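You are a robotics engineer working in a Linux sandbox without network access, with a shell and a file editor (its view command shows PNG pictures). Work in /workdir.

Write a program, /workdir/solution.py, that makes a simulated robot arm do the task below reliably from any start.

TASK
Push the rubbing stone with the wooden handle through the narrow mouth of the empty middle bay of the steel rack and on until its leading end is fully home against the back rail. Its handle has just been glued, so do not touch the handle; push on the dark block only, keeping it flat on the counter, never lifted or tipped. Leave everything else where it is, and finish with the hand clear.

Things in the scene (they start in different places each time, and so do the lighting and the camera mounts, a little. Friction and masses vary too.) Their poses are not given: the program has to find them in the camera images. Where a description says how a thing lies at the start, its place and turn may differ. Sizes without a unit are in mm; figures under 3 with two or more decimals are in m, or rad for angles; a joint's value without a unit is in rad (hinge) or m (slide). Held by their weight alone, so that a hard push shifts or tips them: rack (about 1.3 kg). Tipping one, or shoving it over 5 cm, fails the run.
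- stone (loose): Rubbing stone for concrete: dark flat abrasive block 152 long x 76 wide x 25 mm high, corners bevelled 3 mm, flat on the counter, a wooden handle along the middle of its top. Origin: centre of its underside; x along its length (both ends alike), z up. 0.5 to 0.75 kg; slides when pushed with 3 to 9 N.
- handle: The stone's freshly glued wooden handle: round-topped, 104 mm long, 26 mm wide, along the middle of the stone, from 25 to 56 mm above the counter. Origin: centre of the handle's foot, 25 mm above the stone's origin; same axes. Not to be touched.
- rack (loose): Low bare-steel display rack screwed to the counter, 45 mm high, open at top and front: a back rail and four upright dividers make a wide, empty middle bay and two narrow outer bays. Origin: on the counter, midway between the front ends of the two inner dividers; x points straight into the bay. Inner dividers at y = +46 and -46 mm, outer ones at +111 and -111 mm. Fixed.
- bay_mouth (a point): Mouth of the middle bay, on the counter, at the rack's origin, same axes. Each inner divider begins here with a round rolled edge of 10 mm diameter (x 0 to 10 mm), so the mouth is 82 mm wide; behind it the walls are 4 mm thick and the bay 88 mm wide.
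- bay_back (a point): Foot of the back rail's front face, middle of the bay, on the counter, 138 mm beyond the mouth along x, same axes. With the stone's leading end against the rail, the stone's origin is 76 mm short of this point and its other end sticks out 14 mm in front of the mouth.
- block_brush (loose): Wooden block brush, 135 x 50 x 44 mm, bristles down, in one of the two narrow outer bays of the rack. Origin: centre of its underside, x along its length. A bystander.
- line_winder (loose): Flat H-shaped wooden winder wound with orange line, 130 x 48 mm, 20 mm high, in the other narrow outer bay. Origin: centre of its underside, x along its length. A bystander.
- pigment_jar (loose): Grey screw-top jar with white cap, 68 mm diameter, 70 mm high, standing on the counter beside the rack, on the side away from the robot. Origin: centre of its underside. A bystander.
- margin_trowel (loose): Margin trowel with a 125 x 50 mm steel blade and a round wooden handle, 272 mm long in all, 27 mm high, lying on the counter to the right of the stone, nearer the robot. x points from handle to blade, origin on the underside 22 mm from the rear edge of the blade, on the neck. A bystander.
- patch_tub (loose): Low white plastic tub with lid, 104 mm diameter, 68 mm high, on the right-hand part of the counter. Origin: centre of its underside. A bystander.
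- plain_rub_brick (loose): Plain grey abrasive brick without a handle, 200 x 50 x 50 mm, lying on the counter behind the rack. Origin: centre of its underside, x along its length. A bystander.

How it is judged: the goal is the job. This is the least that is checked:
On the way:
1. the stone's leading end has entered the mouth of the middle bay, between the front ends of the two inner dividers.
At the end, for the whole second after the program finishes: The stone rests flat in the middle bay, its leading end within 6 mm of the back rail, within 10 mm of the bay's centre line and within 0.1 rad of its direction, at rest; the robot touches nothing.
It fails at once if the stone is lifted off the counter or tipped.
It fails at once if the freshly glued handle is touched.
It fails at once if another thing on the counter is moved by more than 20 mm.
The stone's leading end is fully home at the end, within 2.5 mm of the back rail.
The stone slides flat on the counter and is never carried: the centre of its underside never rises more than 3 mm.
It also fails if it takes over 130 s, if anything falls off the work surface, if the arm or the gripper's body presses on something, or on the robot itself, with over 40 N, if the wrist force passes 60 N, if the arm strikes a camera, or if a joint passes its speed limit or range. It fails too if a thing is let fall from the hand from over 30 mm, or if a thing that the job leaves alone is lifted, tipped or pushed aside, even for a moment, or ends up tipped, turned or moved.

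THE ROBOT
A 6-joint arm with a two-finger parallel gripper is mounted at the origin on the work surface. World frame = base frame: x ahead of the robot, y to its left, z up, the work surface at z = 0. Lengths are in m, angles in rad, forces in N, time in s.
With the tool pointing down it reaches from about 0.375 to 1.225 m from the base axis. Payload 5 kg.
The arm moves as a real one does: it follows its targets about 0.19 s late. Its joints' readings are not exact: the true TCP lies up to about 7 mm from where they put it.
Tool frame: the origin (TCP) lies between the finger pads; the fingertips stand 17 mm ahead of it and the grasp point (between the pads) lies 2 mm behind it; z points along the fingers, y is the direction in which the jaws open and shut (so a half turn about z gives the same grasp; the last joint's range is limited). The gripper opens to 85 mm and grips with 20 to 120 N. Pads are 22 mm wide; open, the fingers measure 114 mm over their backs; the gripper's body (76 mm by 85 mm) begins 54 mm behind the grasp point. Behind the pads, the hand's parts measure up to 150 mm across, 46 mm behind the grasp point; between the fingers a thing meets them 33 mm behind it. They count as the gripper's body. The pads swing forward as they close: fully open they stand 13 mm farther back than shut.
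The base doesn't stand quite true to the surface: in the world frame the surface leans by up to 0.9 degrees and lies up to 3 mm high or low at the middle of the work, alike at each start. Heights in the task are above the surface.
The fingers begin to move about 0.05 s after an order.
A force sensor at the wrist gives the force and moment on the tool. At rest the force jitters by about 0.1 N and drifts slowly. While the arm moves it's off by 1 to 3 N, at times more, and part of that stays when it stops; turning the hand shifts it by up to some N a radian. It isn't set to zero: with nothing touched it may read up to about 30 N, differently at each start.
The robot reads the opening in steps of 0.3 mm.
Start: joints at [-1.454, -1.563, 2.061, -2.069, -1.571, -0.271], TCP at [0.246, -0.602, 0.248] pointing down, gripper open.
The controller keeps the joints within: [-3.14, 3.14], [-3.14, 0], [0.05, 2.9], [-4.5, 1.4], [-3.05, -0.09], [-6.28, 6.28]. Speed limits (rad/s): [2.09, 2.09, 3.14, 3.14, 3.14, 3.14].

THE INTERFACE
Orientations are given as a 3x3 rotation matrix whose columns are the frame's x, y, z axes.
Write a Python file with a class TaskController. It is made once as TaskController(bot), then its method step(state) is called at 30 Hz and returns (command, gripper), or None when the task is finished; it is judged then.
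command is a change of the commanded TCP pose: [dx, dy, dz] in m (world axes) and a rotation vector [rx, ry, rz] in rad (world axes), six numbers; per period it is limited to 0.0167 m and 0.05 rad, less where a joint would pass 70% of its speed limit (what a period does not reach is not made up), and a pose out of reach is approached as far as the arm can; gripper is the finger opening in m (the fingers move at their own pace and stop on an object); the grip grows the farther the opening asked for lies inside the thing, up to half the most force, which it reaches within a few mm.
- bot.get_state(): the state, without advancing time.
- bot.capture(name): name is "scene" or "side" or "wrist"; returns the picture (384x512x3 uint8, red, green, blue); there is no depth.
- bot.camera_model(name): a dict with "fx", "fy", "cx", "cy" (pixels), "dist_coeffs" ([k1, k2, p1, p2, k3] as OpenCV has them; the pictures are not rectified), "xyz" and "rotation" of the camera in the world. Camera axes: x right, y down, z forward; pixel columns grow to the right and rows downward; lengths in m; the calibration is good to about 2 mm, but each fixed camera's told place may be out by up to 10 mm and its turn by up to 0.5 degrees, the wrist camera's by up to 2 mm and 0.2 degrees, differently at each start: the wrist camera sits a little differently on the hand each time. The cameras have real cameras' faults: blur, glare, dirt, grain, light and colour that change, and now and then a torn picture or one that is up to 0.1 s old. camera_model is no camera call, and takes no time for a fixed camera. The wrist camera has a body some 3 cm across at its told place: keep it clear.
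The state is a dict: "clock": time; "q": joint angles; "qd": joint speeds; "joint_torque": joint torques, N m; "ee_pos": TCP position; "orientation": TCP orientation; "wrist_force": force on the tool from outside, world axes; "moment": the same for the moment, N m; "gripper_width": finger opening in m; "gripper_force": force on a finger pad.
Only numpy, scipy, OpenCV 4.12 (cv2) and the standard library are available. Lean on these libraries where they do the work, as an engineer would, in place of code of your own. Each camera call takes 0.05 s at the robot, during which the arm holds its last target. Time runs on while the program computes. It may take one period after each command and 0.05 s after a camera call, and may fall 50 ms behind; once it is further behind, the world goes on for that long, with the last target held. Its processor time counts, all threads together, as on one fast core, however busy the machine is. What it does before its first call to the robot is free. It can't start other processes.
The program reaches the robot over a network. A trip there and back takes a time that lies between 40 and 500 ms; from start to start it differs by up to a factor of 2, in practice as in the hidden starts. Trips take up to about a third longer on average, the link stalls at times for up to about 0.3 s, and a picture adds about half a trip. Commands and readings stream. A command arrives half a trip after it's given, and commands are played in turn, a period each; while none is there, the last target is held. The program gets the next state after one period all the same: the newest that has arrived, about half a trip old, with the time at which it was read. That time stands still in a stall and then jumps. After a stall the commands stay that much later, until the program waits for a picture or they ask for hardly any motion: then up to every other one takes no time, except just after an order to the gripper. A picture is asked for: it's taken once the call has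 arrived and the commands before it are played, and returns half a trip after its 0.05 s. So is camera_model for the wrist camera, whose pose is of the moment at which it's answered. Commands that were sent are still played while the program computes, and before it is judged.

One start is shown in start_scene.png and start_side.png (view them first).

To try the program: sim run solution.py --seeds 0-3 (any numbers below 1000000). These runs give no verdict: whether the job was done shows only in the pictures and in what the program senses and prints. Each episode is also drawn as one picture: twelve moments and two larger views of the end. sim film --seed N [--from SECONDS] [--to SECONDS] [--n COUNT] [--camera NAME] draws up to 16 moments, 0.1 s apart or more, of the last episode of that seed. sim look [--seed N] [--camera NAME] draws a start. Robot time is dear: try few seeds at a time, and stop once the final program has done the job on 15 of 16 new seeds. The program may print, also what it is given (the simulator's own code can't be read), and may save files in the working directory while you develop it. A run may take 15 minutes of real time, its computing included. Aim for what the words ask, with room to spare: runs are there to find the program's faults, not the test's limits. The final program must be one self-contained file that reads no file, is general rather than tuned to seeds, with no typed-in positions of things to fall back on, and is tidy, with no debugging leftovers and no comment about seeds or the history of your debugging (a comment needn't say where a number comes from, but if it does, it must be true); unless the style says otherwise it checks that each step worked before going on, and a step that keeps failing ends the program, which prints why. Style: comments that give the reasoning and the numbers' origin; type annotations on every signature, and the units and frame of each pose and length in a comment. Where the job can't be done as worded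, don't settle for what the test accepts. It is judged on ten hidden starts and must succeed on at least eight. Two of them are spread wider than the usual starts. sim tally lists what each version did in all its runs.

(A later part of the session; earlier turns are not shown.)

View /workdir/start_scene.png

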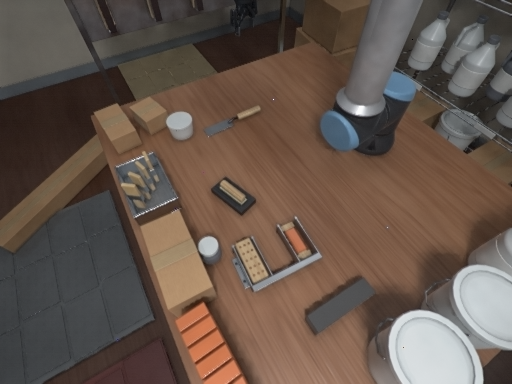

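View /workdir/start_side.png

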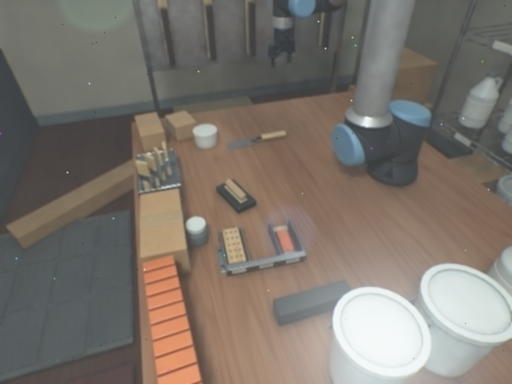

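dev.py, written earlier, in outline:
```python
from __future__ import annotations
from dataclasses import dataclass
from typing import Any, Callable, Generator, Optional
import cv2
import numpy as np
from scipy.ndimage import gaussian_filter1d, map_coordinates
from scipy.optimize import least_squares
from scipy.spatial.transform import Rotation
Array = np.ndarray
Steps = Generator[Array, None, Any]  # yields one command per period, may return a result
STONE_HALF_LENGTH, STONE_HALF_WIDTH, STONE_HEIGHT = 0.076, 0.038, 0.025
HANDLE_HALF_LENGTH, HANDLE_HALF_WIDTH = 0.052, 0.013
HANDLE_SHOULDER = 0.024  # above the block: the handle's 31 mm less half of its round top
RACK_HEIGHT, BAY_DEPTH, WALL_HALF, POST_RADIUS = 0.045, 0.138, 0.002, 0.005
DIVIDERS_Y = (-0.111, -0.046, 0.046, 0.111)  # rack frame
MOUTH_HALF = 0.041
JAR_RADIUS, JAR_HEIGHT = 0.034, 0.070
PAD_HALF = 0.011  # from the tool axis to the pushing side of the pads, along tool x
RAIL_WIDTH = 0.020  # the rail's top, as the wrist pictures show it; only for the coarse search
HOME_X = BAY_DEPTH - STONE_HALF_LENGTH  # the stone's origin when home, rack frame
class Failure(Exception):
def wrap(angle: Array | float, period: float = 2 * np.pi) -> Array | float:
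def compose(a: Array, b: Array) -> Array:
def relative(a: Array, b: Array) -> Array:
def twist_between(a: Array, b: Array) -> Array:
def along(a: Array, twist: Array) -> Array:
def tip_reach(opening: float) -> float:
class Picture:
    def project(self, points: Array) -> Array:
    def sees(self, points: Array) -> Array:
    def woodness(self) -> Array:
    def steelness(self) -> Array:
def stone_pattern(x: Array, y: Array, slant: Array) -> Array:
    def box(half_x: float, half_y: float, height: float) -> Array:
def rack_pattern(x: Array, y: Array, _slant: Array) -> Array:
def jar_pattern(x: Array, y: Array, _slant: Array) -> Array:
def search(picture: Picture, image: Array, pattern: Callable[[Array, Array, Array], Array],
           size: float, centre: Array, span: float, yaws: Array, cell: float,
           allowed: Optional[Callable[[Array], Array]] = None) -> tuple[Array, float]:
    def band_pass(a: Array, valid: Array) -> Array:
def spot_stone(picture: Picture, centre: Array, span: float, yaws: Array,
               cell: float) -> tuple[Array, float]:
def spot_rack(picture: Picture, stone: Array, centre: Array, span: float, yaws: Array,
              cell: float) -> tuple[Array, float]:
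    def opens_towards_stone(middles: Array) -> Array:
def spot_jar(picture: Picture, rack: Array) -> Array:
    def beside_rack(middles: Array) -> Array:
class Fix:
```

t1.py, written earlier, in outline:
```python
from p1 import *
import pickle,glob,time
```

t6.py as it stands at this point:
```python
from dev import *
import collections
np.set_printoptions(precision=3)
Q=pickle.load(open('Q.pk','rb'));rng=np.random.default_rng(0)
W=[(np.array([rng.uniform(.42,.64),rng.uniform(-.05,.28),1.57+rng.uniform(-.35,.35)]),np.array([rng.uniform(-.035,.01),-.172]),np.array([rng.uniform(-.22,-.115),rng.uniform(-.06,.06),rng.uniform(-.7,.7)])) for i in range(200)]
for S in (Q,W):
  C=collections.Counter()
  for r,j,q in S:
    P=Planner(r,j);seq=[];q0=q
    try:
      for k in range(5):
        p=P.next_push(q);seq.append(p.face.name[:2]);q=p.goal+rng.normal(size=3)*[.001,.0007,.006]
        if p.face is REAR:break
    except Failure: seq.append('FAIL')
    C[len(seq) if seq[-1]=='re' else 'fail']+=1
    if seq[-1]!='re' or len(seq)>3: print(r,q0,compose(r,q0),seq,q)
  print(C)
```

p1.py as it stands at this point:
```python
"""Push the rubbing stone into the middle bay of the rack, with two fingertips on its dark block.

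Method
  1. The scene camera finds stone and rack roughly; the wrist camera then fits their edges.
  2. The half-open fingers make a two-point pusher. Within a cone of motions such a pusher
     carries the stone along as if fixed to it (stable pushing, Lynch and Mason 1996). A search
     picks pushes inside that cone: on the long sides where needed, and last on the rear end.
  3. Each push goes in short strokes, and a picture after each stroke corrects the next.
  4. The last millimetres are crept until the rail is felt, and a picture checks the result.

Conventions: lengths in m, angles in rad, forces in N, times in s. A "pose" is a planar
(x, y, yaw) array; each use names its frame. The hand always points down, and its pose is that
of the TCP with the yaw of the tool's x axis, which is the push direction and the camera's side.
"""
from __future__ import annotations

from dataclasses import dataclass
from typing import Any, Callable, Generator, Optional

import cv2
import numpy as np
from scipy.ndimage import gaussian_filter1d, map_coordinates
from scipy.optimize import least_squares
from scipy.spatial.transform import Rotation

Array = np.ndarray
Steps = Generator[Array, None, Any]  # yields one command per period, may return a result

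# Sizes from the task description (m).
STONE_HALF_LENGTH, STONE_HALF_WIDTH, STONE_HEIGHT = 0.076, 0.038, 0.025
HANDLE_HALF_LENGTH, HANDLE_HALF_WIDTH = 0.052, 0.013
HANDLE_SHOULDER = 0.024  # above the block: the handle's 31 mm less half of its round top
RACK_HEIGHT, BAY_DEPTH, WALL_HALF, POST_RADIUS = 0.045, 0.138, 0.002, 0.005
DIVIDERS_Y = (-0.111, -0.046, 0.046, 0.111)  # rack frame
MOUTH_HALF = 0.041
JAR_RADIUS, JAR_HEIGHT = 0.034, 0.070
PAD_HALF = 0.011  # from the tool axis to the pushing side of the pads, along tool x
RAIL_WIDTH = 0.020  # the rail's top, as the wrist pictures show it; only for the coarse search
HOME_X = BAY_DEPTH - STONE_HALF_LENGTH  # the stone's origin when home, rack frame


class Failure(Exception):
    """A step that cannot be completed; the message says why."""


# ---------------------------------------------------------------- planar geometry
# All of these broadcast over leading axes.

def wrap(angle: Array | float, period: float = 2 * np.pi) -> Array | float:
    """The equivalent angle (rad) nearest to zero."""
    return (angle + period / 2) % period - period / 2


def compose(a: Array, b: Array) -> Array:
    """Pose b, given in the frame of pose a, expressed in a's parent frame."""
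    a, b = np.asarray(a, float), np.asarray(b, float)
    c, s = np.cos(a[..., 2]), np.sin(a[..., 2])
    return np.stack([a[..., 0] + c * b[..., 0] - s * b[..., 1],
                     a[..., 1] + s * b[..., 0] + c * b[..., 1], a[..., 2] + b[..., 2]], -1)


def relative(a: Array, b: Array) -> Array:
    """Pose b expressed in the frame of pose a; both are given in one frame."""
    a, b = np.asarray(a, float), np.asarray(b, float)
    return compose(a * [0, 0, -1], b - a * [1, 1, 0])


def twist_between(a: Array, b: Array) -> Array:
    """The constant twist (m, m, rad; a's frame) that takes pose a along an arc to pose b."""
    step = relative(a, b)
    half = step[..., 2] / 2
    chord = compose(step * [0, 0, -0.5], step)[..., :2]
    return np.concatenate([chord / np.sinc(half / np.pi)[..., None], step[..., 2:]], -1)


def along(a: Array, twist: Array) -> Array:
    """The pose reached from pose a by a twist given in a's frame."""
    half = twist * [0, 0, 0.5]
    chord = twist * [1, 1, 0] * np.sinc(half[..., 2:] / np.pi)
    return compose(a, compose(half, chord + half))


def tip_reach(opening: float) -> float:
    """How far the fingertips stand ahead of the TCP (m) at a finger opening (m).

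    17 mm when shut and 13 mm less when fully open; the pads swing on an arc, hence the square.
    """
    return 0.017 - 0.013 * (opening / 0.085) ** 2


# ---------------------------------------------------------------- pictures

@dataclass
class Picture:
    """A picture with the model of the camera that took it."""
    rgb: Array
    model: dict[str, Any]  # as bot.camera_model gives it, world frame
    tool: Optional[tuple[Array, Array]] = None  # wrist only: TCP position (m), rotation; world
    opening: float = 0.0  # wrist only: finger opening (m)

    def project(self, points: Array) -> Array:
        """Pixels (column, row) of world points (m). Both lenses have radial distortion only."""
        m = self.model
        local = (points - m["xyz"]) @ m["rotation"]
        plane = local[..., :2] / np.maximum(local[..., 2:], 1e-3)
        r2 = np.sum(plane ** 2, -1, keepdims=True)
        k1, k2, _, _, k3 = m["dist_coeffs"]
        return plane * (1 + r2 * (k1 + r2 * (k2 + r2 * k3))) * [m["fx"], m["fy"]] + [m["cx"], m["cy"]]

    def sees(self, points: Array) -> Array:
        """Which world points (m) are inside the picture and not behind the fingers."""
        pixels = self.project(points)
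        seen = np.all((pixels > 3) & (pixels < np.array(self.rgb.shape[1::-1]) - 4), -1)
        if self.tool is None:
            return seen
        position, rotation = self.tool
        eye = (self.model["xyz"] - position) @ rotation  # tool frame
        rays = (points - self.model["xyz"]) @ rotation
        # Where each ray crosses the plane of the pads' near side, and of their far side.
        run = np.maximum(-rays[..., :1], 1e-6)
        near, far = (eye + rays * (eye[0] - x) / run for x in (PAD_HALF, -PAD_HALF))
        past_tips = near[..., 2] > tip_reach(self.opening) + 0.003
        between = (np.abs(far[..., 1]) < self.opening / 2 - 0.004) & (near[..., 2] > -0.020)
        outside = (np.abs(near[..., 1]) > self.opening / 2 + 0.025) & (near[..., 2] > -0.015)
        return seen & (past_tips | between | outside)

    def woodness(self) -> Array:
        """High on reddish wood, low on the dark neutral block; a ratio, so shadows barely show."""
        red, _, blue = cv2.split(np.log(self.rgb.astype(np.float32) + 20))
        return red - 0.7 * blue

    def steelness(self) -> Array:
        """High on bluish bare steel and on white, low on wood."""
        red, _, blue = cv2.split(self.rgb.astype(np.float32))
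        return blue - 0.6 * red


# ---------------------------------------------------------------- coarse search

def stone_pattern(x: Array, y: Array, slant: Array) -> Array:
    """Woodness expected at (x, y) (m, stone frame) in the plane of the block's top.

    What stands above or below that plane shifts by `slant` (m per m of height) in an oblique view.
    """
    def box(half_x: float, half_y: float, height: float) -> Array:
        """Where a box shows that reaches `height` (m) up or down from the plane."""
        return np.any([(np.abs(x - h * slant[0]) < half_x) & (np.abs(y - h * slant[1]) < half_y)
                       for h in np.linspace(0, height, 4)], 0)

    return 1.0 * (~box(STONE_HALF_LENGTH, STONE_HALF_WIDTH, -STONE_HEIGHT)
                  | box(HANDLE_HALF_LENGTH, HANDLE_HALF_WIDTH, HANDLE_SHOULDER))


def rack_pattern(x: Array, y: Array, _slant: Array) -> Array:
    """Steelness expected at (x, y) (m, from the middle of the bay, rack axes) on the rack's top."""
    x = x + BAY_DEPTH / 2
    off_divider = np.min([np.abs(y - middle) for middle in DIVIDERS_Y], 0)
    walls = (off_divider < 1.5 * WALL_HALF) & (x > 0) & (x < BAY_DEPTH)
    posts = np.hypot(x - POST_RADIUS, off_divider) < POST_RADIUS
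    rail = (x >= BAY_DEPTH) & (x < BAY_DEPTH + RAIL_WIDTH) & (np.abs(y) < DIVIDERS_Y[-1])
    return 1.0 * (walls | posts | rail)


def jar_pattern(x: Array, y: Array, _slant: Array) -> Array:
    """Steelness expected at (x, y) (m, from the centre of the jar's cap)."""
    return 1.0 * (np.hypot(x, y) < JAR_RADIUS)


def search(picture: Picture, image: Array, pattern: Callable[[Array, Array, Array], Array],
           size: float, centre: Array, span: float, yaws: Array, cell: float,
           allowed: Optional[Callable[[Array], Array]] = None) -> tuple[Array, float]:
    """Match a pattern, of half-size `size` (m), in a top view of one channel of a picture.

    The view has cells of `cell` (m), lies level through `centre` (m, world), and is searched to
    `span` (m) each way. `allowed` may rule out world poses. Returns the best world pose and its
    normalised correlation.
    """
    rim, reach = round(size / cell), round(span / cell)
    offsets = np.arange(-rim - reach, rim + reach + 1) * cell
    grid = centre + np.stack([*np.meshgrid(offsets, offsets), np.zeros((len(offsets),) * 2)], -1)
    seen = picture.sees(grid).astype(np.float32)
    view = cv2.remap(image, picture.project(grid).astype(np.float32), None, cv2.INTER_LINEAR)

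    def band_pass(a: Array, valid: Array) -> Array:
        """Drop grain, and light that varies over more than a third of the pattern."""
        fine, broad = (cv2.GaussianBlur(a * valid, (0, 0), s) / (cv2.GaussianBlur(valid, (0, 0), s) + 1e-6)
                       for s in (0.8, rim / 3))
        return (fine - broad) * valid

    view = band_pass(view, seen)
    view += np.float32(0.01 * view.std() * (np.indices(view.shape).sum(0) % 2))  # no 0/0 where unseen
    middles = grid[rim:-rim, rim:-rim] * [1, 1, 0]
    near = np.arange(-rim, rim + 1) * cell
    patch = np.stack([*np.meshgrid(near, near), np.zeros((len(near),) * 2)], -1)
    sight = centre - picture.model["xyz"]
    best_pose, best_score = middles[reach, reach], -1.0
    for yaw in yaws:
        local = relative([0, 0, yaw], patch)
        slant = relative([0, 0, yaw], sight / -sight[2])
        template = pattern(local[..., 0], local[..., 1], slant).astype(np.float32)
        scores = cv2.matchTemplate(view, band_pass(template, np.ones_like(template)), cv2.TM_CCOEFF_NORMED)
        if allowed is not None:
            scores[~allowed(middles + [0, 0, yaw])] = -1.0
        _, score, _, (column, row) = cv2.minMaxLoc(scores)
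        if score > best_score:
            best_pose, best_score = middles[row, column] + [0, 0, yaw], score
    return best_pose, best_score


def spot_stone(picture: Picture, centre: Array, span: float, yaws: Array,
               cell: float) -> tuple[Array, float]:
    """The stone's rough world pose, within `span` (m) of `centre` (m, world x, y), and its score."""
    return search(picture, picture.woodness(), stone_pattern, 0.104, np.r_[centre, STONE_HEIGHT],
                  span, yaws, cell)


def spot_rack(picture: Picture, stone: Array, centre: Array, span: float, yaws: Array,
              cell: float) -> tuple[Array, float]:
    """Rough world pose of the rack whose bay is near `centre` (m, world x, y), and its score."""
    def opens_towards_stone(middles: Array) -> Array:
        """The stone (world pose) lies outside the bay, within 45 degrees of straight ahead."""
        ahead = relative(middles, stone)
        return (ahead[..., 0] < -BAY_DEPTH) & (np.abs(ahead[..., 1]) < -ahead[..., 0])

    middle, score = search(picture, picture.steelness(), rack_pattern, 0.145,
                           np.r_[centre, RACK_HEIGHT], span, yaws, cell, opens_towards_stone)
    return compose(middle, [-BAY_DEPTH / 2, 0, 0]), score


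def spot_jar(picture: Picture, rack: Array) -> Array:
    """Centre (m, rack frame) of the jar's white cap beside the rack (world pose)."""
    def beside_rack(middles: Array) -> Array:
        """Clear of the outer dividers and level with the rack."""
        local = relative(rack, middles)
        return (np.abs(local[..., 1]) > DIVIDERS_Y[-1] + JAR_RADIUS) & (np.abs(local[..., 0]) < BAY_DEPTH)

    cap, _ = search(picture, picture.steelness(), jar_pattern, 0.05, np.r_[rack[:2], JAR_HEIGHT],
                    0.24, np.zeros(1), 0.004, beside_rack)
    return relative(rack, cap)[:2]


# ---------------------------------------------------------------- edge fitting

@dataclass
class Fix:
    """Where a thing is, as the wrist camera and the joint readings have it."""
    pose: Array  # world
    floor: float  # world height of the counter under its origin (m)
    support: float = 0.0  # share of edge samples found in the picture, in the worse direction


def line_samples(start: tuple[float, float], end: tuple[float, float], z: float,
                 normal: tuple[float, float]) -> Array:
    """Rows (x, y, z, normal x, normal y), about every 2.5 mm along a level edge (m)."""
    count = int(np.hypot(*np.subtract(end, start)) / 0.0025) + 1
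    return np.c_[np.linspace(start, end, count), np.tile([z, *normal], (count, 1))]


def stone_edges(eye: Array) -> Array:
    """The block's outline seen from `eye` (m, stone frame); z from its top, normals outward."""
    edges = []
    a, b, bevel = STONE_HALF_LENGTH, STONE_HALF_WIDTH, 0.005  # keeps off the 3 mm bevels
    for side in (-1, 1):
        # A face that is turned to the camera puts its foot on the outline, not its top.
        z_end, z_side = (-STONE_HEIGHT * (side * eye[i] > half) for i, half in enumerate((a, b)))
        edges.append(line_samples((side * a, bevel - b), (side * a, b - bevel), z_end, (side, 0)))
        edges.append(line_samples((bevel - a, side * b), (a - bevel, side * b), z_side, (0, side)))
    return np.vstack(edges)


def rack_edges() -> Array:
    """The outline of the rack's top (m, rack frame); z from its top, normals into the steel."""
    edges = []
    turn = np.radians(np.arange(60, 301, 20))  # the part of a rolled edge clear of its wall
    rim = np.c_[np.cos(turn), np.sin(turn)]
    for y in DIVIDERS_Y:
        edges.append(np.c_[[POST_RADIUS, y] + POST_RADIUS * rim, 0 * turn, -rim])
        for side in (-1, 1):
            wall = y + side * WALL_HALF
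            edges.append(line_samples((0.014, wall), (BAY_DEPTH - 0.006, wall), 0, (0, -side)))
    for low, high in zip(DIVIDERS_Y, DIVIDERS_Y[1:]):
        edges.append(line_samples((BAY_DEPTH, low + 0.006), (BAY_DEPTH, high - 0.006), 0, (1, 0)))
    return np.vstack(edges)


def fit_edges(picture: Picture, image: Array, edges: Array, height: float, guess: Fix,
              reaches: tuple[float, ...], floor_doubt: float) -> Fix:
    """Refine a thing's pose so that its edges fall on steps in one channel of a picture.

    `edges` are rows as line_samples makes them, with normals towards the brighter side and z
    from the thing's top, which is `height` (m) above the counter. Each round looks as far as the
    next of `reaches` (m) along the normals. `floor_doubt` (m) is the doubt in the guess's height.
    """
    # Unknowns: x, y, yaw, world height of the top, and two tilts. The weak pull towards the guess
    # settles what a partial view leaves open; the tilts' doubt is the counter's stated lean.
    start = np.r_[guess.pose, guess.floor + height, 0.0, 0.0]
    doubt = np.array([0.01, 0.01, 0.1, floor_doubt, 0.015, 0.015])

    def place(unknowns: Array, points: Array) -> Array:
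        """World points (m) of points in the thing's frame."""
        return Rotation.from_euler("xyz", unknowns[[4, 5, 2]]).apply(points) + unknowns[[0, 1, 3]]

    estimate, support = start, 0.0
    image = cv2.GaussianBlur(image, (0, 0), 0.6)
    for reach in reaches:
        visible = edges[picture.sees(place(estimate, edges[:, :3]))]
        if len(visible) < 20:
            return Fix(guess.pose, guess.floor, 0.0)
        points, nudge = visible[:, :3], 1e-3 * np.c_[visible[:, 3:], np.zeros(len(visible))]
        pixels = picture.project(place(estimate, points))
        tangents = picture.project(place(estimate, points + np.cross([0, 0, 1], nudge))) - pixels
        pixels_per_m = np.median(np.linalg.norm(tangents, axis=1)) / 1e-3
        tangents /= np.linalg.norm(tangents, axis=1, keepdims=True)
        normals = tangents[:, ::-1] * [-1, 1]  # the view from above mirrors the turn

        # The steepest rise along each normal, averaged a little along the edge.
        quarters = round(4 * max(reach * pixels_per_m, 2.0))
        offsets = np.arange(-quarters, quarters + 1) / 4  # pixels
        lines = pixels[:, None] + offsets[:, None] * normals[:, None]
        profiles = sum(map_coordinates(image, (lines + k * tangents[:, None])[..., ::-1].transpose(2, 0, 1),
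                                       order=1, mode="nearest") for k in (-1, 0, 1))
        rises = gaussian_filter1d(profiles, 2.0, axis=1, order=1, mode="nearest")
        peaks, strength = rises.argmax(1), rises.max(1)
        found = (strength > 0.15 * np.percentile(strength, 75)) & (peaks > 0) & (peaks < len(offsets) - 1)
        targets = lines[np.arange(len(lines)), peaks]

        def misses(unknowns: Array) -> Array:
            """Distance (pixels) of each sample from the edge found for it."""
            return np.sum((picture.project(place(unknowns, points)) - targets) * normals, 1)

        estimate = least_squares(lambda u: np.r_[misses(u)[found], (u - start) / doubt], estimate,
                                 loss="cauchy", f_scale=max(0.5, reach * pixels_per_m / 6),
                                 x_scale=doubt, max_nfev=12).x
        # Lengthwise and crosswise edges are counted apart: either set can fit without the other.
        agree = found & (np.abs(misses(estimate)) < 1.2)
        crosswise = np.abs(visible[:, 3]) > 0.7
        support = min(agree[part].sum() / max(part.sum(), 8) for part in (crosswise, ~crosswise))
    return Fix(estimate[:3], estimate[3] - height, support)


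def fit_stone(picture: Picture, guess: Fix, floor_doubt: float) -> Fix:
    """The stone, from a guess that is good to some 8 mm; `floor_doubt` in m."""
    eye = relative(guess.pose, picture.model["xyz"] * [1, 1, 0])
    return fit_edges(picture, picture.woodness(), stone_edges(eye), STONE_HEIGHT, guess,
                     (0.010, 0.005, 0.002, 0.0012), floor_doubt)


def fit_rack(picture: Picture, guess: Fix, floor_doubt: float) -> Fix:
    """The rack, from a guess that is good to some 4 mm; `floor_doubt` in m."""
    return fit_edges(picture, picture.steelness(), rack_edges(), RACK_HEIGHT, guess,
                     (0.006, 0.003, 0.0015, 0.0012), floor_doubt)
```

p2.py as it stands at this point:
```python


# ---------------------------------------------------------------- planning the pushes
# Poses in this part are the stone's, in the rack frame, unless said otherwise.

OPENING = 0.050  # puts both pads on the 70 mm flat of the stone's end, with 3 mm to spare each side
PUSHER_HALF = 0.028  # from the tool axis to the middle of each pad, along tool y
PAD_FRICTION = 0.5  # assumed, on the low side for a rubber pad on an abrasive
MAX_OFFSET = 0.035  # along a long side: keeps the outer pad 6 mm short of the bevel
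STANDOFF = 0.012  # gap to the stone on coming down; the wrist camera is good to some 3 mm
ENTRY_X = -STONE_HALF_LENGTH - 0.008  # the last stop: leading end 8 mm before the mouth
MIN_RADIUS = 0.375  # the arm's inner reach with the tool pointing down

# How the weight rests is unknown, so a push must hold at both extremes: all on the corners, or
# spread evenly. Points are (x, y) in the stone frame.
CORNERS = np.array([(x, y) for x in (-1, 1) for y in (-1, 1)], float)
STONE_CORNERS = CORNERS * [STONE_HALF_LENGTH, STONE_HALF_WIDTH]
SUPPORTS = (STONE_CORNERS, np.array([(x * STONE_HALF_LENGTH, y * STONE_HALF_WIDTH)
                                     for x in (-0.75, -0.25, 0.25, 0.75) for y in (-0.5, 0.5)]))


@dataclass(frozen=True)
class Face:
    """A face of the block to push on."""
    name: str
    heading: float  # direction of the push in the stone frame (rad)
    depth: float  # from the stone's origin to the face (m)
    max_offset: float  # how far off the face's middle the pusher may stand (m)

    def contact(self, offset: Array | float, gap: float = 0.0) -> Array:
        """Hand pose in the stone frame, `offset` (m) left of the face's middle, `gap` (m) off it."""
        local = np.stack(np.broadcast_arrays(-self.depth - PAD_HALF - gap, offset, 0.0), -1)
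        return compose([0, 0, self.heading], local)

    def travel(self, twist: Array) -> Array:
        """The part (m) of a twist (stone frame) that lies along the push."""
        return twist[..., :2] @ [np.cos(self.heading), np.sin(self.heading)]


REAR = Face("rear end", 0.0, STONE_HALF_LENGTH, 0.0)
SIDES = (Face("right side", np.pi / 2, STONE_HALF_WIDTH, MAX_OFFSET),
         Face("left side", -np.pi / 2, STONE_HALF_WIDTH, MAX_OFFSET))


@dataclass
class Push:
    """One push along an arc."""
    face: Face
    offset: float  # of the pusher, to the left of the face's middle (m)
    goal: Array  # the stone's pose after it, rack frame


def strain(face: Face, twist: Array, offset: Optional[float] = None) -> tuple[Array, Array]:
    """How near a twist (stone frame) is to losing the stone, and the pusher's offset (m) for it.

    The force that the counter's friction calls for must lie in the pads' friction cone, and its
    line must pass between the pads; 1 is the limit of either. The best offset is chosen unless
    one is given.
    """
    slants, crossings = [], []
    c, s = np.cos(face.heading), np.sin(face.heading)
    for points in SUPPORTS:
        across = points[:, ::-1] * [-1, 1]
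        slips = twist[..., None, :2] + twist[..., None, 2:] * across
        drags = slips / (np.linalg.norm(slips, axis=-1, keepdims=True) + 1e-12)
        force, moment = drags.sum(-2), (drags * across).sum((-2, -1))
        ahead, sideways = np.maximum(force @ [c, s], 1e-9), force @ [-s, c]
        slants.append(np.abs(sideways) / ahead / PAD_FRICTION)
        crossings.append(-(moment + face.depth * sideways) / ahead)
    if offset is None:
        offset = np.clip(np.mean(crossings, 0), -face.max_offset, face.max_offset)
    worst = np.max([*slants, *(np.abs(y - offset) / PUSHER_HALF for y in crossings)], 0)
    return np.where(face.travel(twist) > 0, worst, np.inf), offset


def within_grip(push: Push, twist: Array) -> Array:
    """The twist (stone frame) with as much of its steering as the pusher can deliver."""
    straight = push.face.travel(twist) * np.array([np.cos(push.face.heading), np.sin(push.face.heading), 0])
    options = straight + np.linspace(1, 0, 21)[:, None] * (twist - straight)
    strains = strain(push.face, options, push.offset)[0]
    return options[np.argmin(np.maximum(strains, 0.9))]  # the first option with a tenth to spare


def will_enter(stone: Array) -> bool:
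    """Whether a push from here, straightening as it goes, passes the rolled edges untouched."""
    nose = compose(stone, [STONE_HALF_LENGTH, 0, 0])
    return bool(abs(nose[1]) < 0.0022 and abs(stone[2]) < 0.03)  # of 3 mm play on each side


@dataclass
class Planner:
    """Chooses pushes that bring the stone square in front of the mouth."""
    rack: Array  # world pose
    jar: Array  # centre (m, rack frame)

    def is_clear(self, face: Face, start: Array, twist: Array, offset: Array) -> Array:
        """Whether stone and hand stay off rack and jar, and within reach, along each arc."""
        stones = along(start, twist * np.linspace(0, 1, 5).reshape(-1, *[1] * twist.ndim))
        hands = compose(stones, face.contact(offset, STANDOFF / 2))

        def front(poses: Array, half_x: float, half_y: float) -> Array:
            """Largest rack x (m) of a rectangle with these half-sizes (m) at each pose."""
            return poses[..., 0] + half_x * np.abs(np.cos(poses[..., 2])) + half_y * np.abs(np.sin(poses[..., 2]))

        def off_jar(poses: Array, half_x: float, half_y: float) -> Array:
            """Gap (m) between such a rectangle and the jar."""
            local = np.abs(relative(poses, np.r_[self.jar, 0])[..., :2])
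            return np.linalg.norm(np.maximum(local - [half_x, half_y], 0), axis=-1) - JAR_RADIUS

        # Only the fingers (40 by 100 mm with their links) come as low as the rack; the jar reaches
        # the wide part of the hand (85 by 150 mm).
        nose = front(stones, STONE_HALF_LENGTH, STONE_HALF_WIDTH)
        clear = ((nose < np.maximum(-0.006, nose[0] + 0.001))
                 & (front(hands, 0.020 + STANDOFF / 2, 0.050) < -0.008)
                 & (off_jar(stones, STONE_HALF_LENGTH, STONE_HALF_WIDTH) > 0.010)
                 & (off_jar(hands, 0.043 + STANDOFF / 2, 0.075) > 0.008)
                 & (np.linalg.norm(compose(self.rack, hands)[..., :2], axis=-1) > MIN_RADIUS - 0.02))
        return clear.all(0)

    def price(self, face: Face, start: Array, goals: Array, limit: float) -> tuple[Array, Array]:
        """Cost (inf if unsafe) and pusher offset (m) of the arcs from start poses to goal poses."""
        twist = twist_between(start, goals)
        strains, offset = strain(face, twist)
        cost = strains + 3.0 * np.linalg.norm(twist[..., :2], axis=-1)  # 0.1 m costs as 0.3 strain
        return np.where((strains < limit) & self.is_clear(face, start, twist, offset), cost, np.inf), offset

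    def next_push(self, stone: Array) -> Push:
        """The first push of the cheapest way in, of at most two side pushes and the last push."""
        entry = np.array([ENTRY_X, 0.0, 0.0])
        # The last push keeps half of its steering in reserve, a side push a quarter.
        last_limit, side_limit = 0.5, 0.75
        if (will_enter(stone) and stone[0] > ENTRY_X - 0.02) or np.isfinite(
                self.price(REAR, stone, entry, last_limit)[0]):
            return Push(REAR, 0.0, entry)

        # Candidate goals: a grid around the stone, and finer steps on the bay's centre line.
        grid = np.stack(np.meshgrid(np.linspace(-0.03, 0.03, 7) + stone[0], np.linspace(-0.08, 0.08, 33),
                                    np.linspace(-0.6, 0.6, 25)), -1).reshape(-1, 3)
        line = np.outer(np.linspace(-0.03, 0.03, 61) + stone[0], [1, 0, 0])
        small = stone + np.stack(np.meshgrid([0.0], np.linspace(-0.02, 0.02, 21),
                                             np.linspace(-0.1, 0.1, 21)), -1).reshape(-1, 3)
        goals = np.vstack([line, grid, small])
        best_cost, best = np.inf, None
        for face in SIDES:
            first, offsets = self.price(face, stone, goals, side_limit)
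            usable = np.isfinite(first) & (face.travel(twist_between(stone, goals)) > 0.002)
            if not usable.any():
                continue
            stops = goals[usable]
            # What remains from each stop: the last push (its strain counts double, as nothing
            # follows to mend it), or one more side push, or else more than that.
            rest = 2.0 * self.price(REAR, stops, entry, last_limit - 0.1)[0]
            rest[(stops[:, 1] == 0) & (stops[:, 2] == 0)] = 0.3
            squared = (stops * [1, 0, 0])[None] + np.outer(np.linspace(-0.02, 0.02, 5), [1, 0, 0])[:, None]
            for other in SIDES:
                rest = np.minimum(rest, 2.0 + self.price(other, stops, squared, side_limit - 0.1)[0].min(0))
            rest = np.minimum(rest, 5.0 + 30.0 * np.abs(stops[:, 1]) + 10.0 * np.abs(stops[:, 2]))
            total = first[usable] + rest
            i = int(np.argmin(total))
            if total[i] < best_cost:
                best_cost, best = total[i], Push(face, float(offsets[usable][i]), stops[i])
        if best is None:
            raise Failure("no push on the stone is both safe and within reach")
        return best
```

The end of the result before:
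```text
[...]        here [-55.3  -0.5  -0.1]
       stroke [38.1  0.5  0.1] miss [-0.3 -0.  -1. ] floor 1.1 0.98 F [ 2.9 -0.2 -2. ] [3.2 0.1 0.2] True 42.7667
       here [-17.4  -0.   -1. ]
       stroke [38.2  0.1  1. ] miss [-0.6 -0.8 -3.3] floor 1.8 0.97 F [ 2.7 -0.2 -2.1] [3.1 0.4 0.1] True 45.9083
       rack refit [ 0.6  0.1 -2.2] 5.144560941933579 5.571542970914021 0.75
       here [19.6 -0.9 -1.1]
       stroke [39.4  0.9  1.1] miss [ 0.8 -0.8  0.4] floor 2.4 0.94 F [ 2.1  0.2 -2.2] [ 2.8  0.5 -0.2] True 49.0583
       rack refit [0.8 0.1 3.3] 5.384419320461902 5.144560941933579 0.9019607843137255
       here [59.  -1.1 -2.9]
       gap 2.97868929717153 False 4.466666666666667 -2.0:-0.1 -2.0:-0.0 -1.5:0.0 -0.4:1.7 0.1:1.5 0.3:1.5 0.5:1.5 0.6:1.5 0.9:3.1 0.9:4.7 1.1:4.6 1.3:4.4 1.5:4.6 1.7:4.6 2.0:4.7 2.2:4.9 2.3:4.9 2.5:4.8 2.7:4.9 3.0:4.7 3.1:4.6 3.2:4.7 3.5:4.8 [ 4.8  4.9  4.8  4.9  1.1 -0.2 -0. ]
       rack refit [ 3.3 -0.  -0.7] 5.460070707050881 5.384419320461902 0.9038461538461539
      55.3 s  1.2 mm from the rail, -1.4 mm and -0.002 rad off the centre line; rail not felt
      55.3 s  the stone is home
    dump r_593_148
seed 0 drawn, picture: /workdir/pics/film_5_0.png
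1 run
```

```bash
cd /workdir; cat > show.py <<'E'
import sys
from dev import *
from t1 import draw
D,F=pickle.load(open(f'data/{sys.argv[1]}.pk','rb'))
idx=[int(a)%len(D) for a in sys.argv[2:]];outs=[]
for i in idx:
    pic=Picture(*D[i]);out=cv2.resize(pic.rgb[...,::-1],None,fx=2,fy=2,interpolation=cv2.INTER_CUBIC)
    for k,w,p,fl,s in F:
        if k==i:
            if w=='stone': draw(pic,Fix(p,fl),stone_edges(relative(p,pic.model['xyz']*[1,1,0])),.025,out,(0,255,0))
            else: draw(pic,Fix(p,fl),rack_edges(),.045,out,(0,0,255))
    outs.append(out[:640])
cv2.imwrite('m.png',np.vstack([np.hstack(outs[i:i+2]) for i in range(0,len(outs),2)]))
E
python3 show.py r_593_148 2 -3 -2 -1
```

View /workdir/m.png

View /workdir/pics/film_5_0.png

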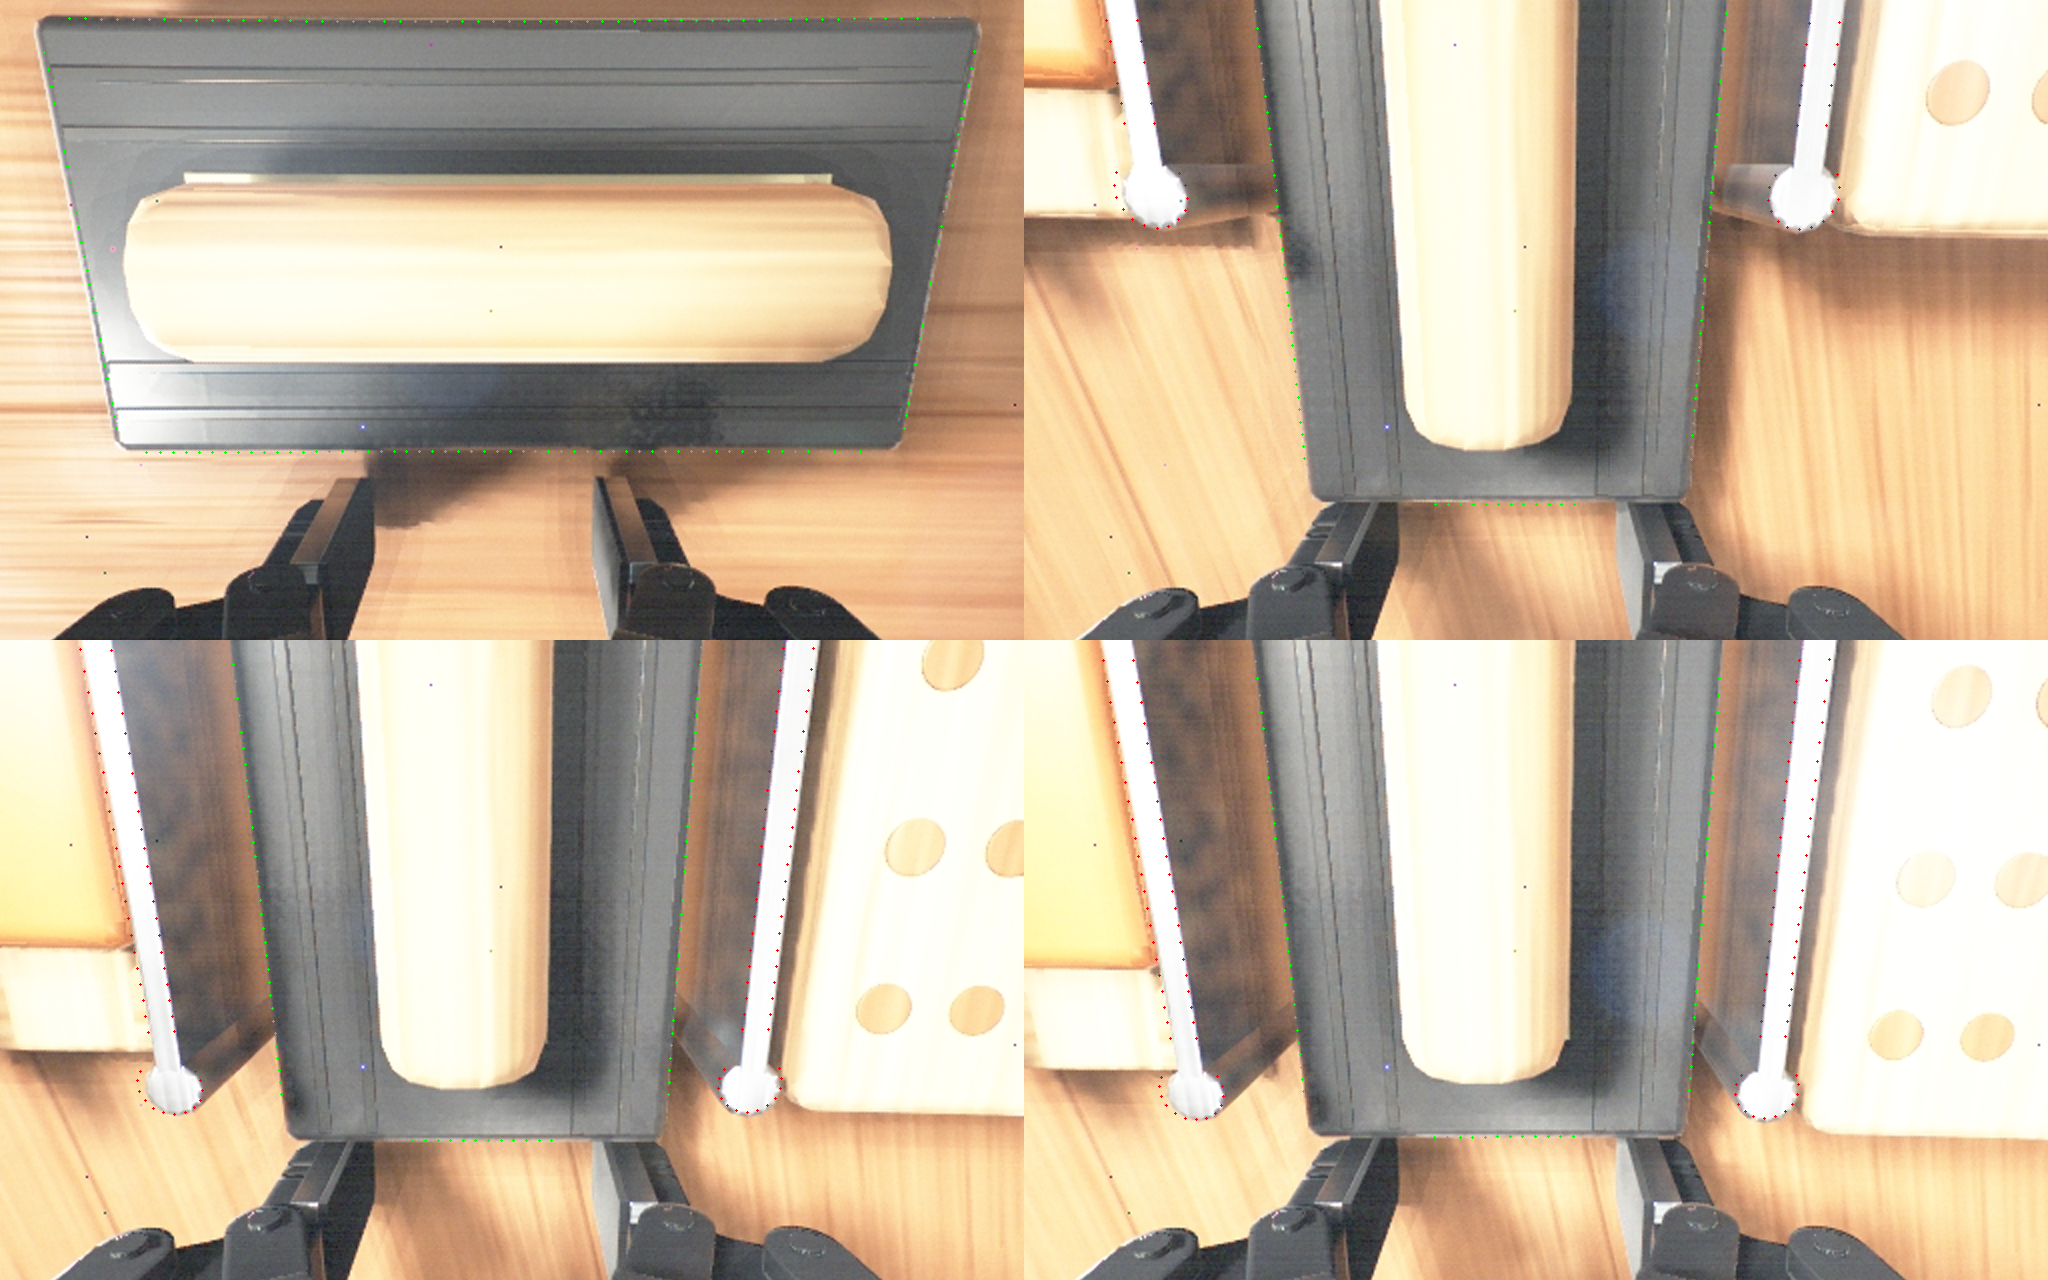

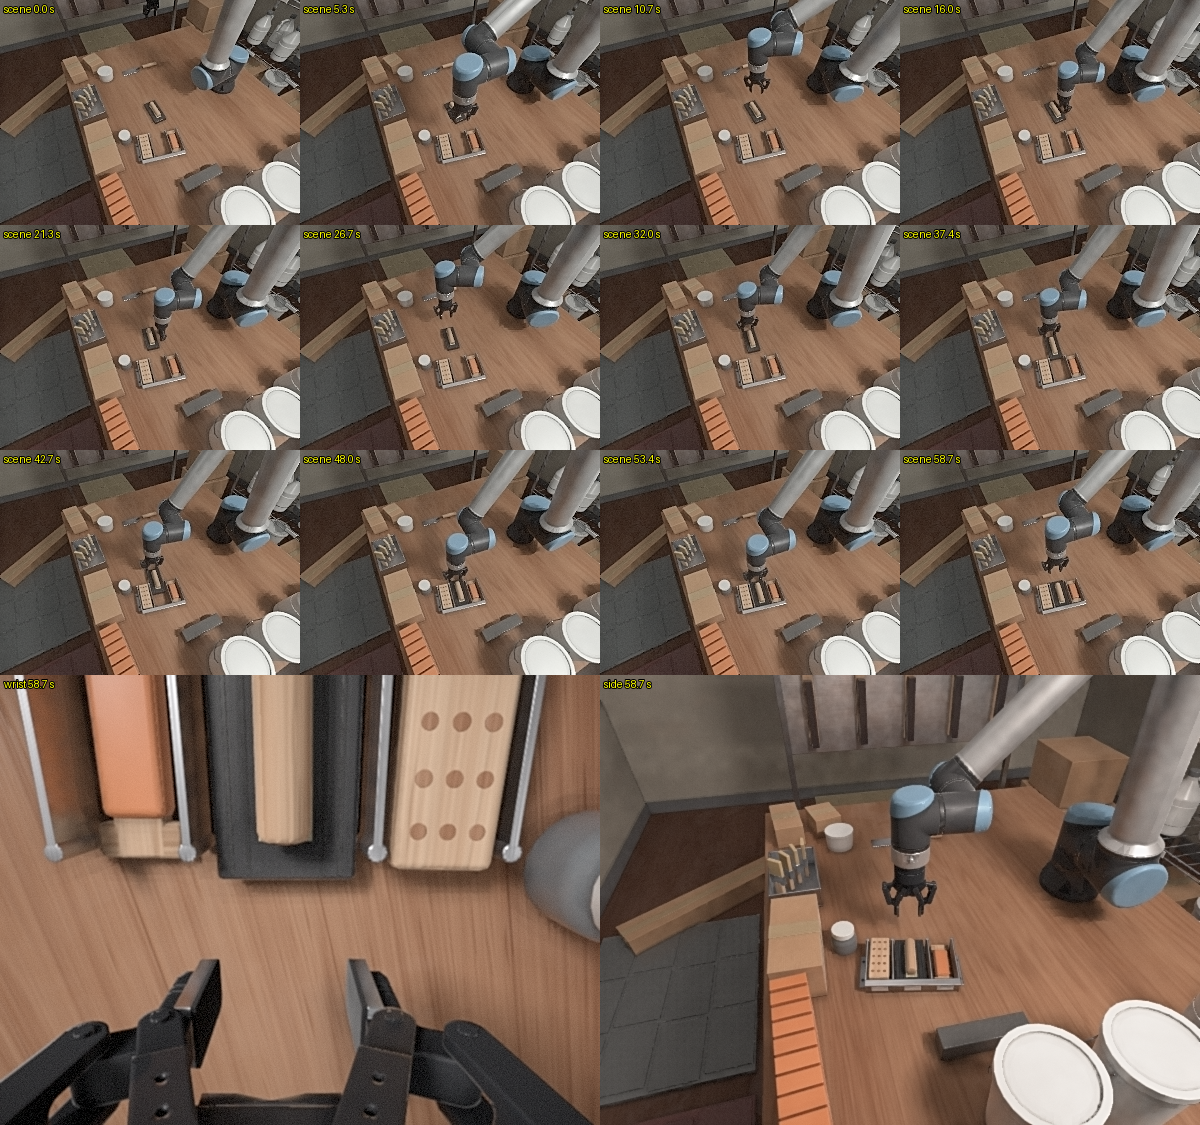

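```bash
cd /workdir; cat > t7.py <<'E'
from dev import *
import dev
np.set_printoptions(precision=2)
D,F=pickle.load(open('data/r_593_148.pk','rb'))
pic=Picture(*D[-1]);print(pic.rgb[240:257,235:260].mean(1).T.round());print(pic.woodness()[240:257,235:260].mean(1))
print(pic.rgb[150,117:135].T,pic.woodness()[150,117:135]);print(pic.rgb[150,332:350].T,pic.woodness()[150,332:350])
ls=dev.least_squares
def f(*a,**k):
    r=ls(*a,**k);f.x=r.x;return r
dev.least_squares=f
for k,w,p,fl,s in F:
    (fit_stone if w=='stone' else fit_rack)(Picture(*D[k]),Fix(p,fl),.003);print(k,w,f.x*1000,D[k][2][0]*1000)
c=np.hstack([pic.rgb[190:270,60:260],pic.rgb[190:270,300:410]])
cv2.imwrite('m.png',cv2.resize(c[...,::-1],None,fx=6,fy=6,interpolation=0))
E
python3 t7.py
```

View /workdir/m.png

```text
[[187. 190. 190. 191. 194. 157. 147. 196. 230. 243. 246. 248. 249. 250. 251. 252. 252.]
 [187. 190. 189. 189. 191. 154. 140. 181. 201. 205. 206. 209. 211. 215. 217. 220. 221.]
 [184. 186. 185. 184. 185. 151. 140. 171. 174. 163. 158. 159. 161. 163. 165. 168. 170.]]
[1.61 1.62 1.62 1.63 1.64 1.58 1.57 1.7  1.83 1.93 1.96 1.96 1.95 1.95 1.95 1.94 1.93]
[[124 132 135 140 149 156 164 170 176 182 182 183 181 177 159 113  98  90]
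 [ 96 102 103 106 111 116 120 122 126 131 131 132 132 133 130 105  99  91]
 [ 81  83  83  86  90  91  93  93  93  98 100 100  99 104 111  98  99  93]] [1.74 1.78 1.8  1.81 1.84 1.87 1.91 1.94 1.97 1.97 1.96 1.96 1.96 1.91 1.77 1.55 1.43 1.39]
[[152 133 119 118 118 124 191 195 191 195 187 185 175 174 164 170 159 156]
 [155 136 122 121 114 105 154 148 140 142 135 137 132 136 128 137 132 134]
 [152 135 124 123 115 100 132 115 110 114 107 108 103 106 102 116 113 116]] [1.54 1.5  1.46 1.45 1.49 1.62 1.84 1.94 1.94 1.94 1.94 1.93 1.9  1.88 1.85 1.81 1.76 1.73]
0 rack [ 593.51  148.42 1347.19   51.23   -4.53   -6.01] [583.61 172.5  200.  ]
1 stone [ 531.5     8.86 1577.24   25.33  -32.69   14.12] [526.71 -36.08 200.  ]
2 stone [ 530.09    8.99 1577.78   25.95  -34.23   -7.14] [470.45  16.31  22.83]
3 stone [ 545.92   10.18 1448.84   26.3   -23.71   -3.95] [498.75  24.47  23.46]
4 stone [ 560.04    8.85 1357.73   26.27  -26.06   -5.24] [514.81  27.71  23.8 ]
5 stone [ 562.1     8.09 1356.69   25.04   -1.09   14.44] [550.05 -35.04 200.  ]
6 stone [ 562.34    8.11 1354.47   24.42    1.08   -0.67] [541.06 -88.65  22.57]
7 stone [ 569.03   37.38 1352.38   24.75    0.06    0.91] [549.87 -46.79  21.91]
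8 stone [ 575.44   66.28 1348.22   24.92    0.12   -0.38] [555.98 -17.65  22.26]
9 stone [ 581.99   94.41 1346.79   25.33   -0.85   -1.93] [562.22   9.79  22.41]
10 stone [ 589.93  131.39 1345.53   26.19  -40.45   -7.35] [570.66  46.93  22.82]
11 stone [ 599.03  167.96 1343.7    26.85   -1.45  -23.74] [579.14  84.2   23.56]
11 rack [ 593.77  149.06 1345.3    50.15  -10.37   -3.47] [579.14  84.2   23.56]
12 stone [ 607.92  207.14 1345.56   27.37   -2.07   -6.47] [587.73 122.65  24.3 ]
12 rack [ 593.86  149.82 1348.11   50.37  -16.8    -5.59] [587.73 122.65  24.3 ]
13 stone [ 609.38  211.97 1345.58   27.42   -0.25   -8.15] [589.52 126.83  24.86]
13 rack [ 594.59  152.97 1347.39   50.46  -16.86   -5.31] [589.52 126.83  24.86]
```

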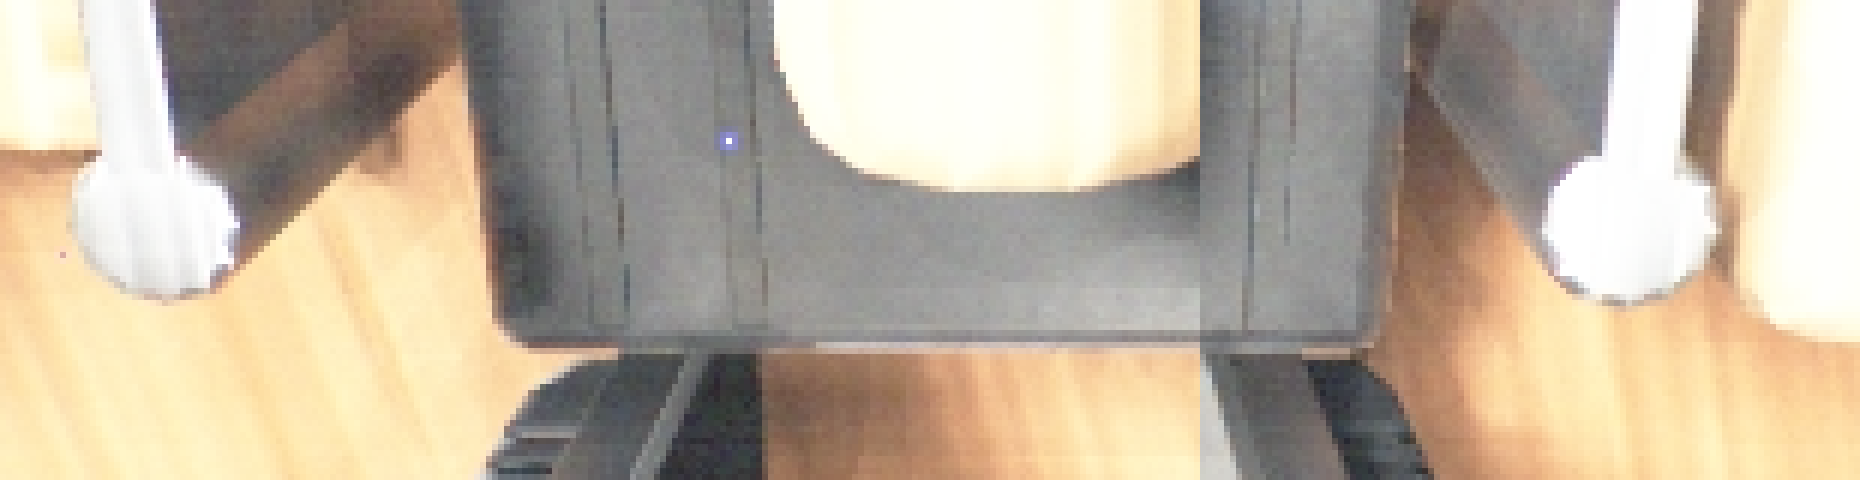

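```bash
cd /workdir; python3 - <<'E'
def sub(f,pairs):
    s=open(f).read()
    for a,b in pairs:
        assert s.count(a)==1,(f,a,s.count(a))
        s=s.replace(a,b)
    open(f,'w').write(s)
sub('p1.py',[
('HANDLE_HALF_LENGTH, HANDLE_HALF_WIDTH = ','OUTLINE_HEIGHT = STONE_HEIGHT - 0.003  # seen from above, the block ends at the foot of its bevel\nHANDLE_HALF_LENGTH, HANDLE_HALF_WIDTH = '),
('(-STONE_HEIGHT * (side * eye[i] > half)','(-OUTLINE_HEIGHT * (side * eye[i] > half)'),
('z from its top, normals outward','z from OUTLINE_HEIGHT, normals outward'),
('stone_edges(eye), STONE_HEIGHT,','stone_edges(eye), OUTLINE_HEIGHT,'),
('''    # settles what a partial view leaves open; the tilts' doubt is the counter's stated lean.
''','''    # settles what a partial view leaves open. The tilts are held to a quarter of the counter's
    # stated lean, since neighbouring samples err together and so count for less than their number.
'''),
('0.015, 0.015])','0.004, 0.004])'),
('''        estimate = least_squares(lambda u: np.r_[misses(u)[found], (u - start) / doubt], estimate,
                                 loss="cauchy", f_scale=max(0.5, reach * pixels_per_m / 6),
                                 x_scale=doubt, max_nfev=12).x
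''','''        # The arctangent caps the pull of a false edge, and leaves the pull of the guess whole.
        cap = max(0.6, reach * pixels_per_m / 5)
        estimate = least_squares(lambda u: np.r_[cap * np.arctan(misses(u)[found] / cap), (u - start) / doubt],
                                 estimate, x_scale=doubt, max_nfev=12).x
'''),
('< 1.2)','< max(1.2, 0.0007 * pixels_per_m))'),
('(0.010, 0.005, 0.002, 0.0012)','(0.010, 0.005, 0.002, 0.0015)'),
('+ POST_RADIUS * rim,','+ POST_TOP_RADIUS * rim,'),
('HOME_X = ','POST_TOP_RADIUS = 0.0045  # the flat top of a rolled edge, likewise\nHOME_X = '),
("; only for the coarse search",""),
])
sub('p2.py',[
('''    nose = compose(stone, [STONE_HALF_LENGTH, 0, 0])
    return bool(abs(nose[1]) < 0.0022 and abs(stone[2]) < 0.03)  # of 3 mm play on each side
''','''    nose = compose(stone, [STONE_HALF_LENGTH, 0, 0])
    if nose[0] > 2 * POST_RADIUS:  # through already
        return bool(abs(nose[1]) < 0.007)
    return bool(abs(nose[1]) < 0.002 and abs(stone[2]) < 0.03)  # of 3 mm play on each side
'''),
('''        best_cost, best = np.inf, None
''','''
        def misalignment(poses: Array) -> Array:
            """Cost of standing off the centre line, above that of any complete way in."""
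            return 6.0 + 60.0 * np.abs(poses[..., 1]) + 10.0 * np.abs(poses[..., 2])

        # A side push has to beat steering with the rear push alone, at full strain, or doing nothing.
        alone = np.isfinite(self.price(REAR, stone, entry, 1.0)[0])
        best_cost, best = (5.0, Push(REAR, 0.0, entry)) if alone else (misalignment(stone), None)
'''),
('5.0 + 30.0 * np.abs(stops[:, 1]) + 10.0 * np.abs(stops[:, 2])','misalignment(stops)'),
('no push on the stone is both safe and within reach','no push that helps is both safe and within reach'),
])
E
cat p1.py p2.py p3.py > dev.py; sed -i 's/,\.025,out/,.022,out/' show.py; cat > t7.py <<'E'
from dev import *
import dev,sys
np.set_printoptions(precision=2)
D,F=pickle.load(open(f'data/{sys.argv[1]}.pk','rb'))
ls=dev.least_squares
def f(*a,**k):
    r=ls(*a,**k);f.x=r.x;f.c=r.cost;return r
dev.least_squares=f
for k,w,p,fl,s in F:
    X=(fit_stone if w=='stone' else fit_rack)(Picture(*D[k]),Fix(p,fl+(w=='stone')*.003),.003);print(k,w,f.x*1000,round(X.floor*1000,1),round(X.support,2), relative(X.pose,S)*1000 if w=='rack' and k else '')
    if w=='stone':S=X.pose
for r in (.004,.00425,.0045,.00475,.005,.00525):
    dev.POST_TOP_RADIUS=r;o=[]
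    for k,w,p,fl,s in F:
        if w=='rack': X=fit_rack(Picture(*D[k]),Fix(p,fl),.003);o+=[f.c,relative(p,X.pose)[0]*1000]
    print(r,np.array(o))
E
python3 t7.py r_593_148; python3 t6.py
```

```text
0 rack [ 593.53  148.45 1347.03   51.39   -3.72   -3.37] 6.4 1.0 
1 stone [ 531.64    8.67 1576.48   25.28   -0.82    1.56] 3.3 1.0 
2 stone [ 530.21    9.55 1575.13   26.33   -5.14    3.79] 4.3 0.72 
3 stone [ 545.98   10.28 1448.7    26.48   -4.62   -1.19] 4.5 0.98 
4 stone [ 560.13    9.14 1357.08   26.59   -3.31    0.33] 4.6 0.9 
5 stone [ 562.06    7.88 1355.7    25.27   -0.19    1.28] 3.3 1.0 
6 stone [ 562.34    8.14 1354.61   24.42    0.17   -0.07] 2.4 1.0 
7 stone [ 569.03   37.36 1352.16   24.78    0.02    0.15] 2.8 1.0 
8 stone [ 575.44   66.31 1348.24   24.93   -0.09   -0.13] 2.9 1.0 
9 stone [ 582.     94.47 1347.35   25.31   -0.07   -0.53] 3.3 1.0 
10 stone [ 590.3   131.17 1346.65   25.62   -0.46   -1.17] 3.6 1.0 
11 stone [ 599.17  168.58 1347.71   26.58   -0.19   -4.02] 4.6 1.0 
11 rack [ 593.78  148.47 1344.16   50.01   -1.04   -1.35] 5.0 1.0 [20.81 -0.74  3.55]
12 stone [ 607.97  207.25 1345.22   27.25   -0.19   -1.66] 5.3 1.0 
12 rack [ 593.89  149.12 1345.98   50.31   -3.32   -4.36] 5.3 1.0 [59.81 -0.77 -0.76]
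13 stone [ 609.42  212.15 1345.96   27.3    -0.12   -1.95] 5.3 0.97 
13 rack [ 594.64  152.3  1345.5    50.34   -3.9    -4.8 ] 5.3 1.0 [61.63 -1.03  0.46]
0.004 [12.24  0.02  9.98 -1.09 12.67 -1.11 14.05 -1.13]
0.00425 [12.16  0.04  7.89 -0.84 10.68 -0.83 12.02 -0.8 ]
0.0045 [13.48  0.04  6.38 -0.56  9.56 -0.67 10.65 -0.66]
0.00475 [15.81  0.03  7.48 -0.33 10.58 -0.31 11.88 -0.37]
0.005 [17.89  0.03 10.38 -0.   13.28  0.02 13.98  0.05]
0.00525 [19.47  0.02 12.56  0.27 14.98  0.36 16.19  0.4 ]
Counter({2: 50, 1: 9, 3: 5})
[0.423 0.109 1.348] [-0.126  0.055  0.145] [ 0.341 -0.001  1.493] ['FAIL'] [-0.126  0.055  0.145]
[0.483 0.203 1.232] [-0.193  0.044 -0.249] [0.377 0.036 0.984] ['ri', 'FAIL'] [-0.181  0.069 -0.005]
[0.453 0.062 1.229] [-0.186  0.041  0.647] [ 0.352 -0.1    1.876] ['ri', 'FAIL'] [-0.216  0.08   0.152]
Counter({2: 139, 3: 30, 1: 28, 'fail': 3})
```

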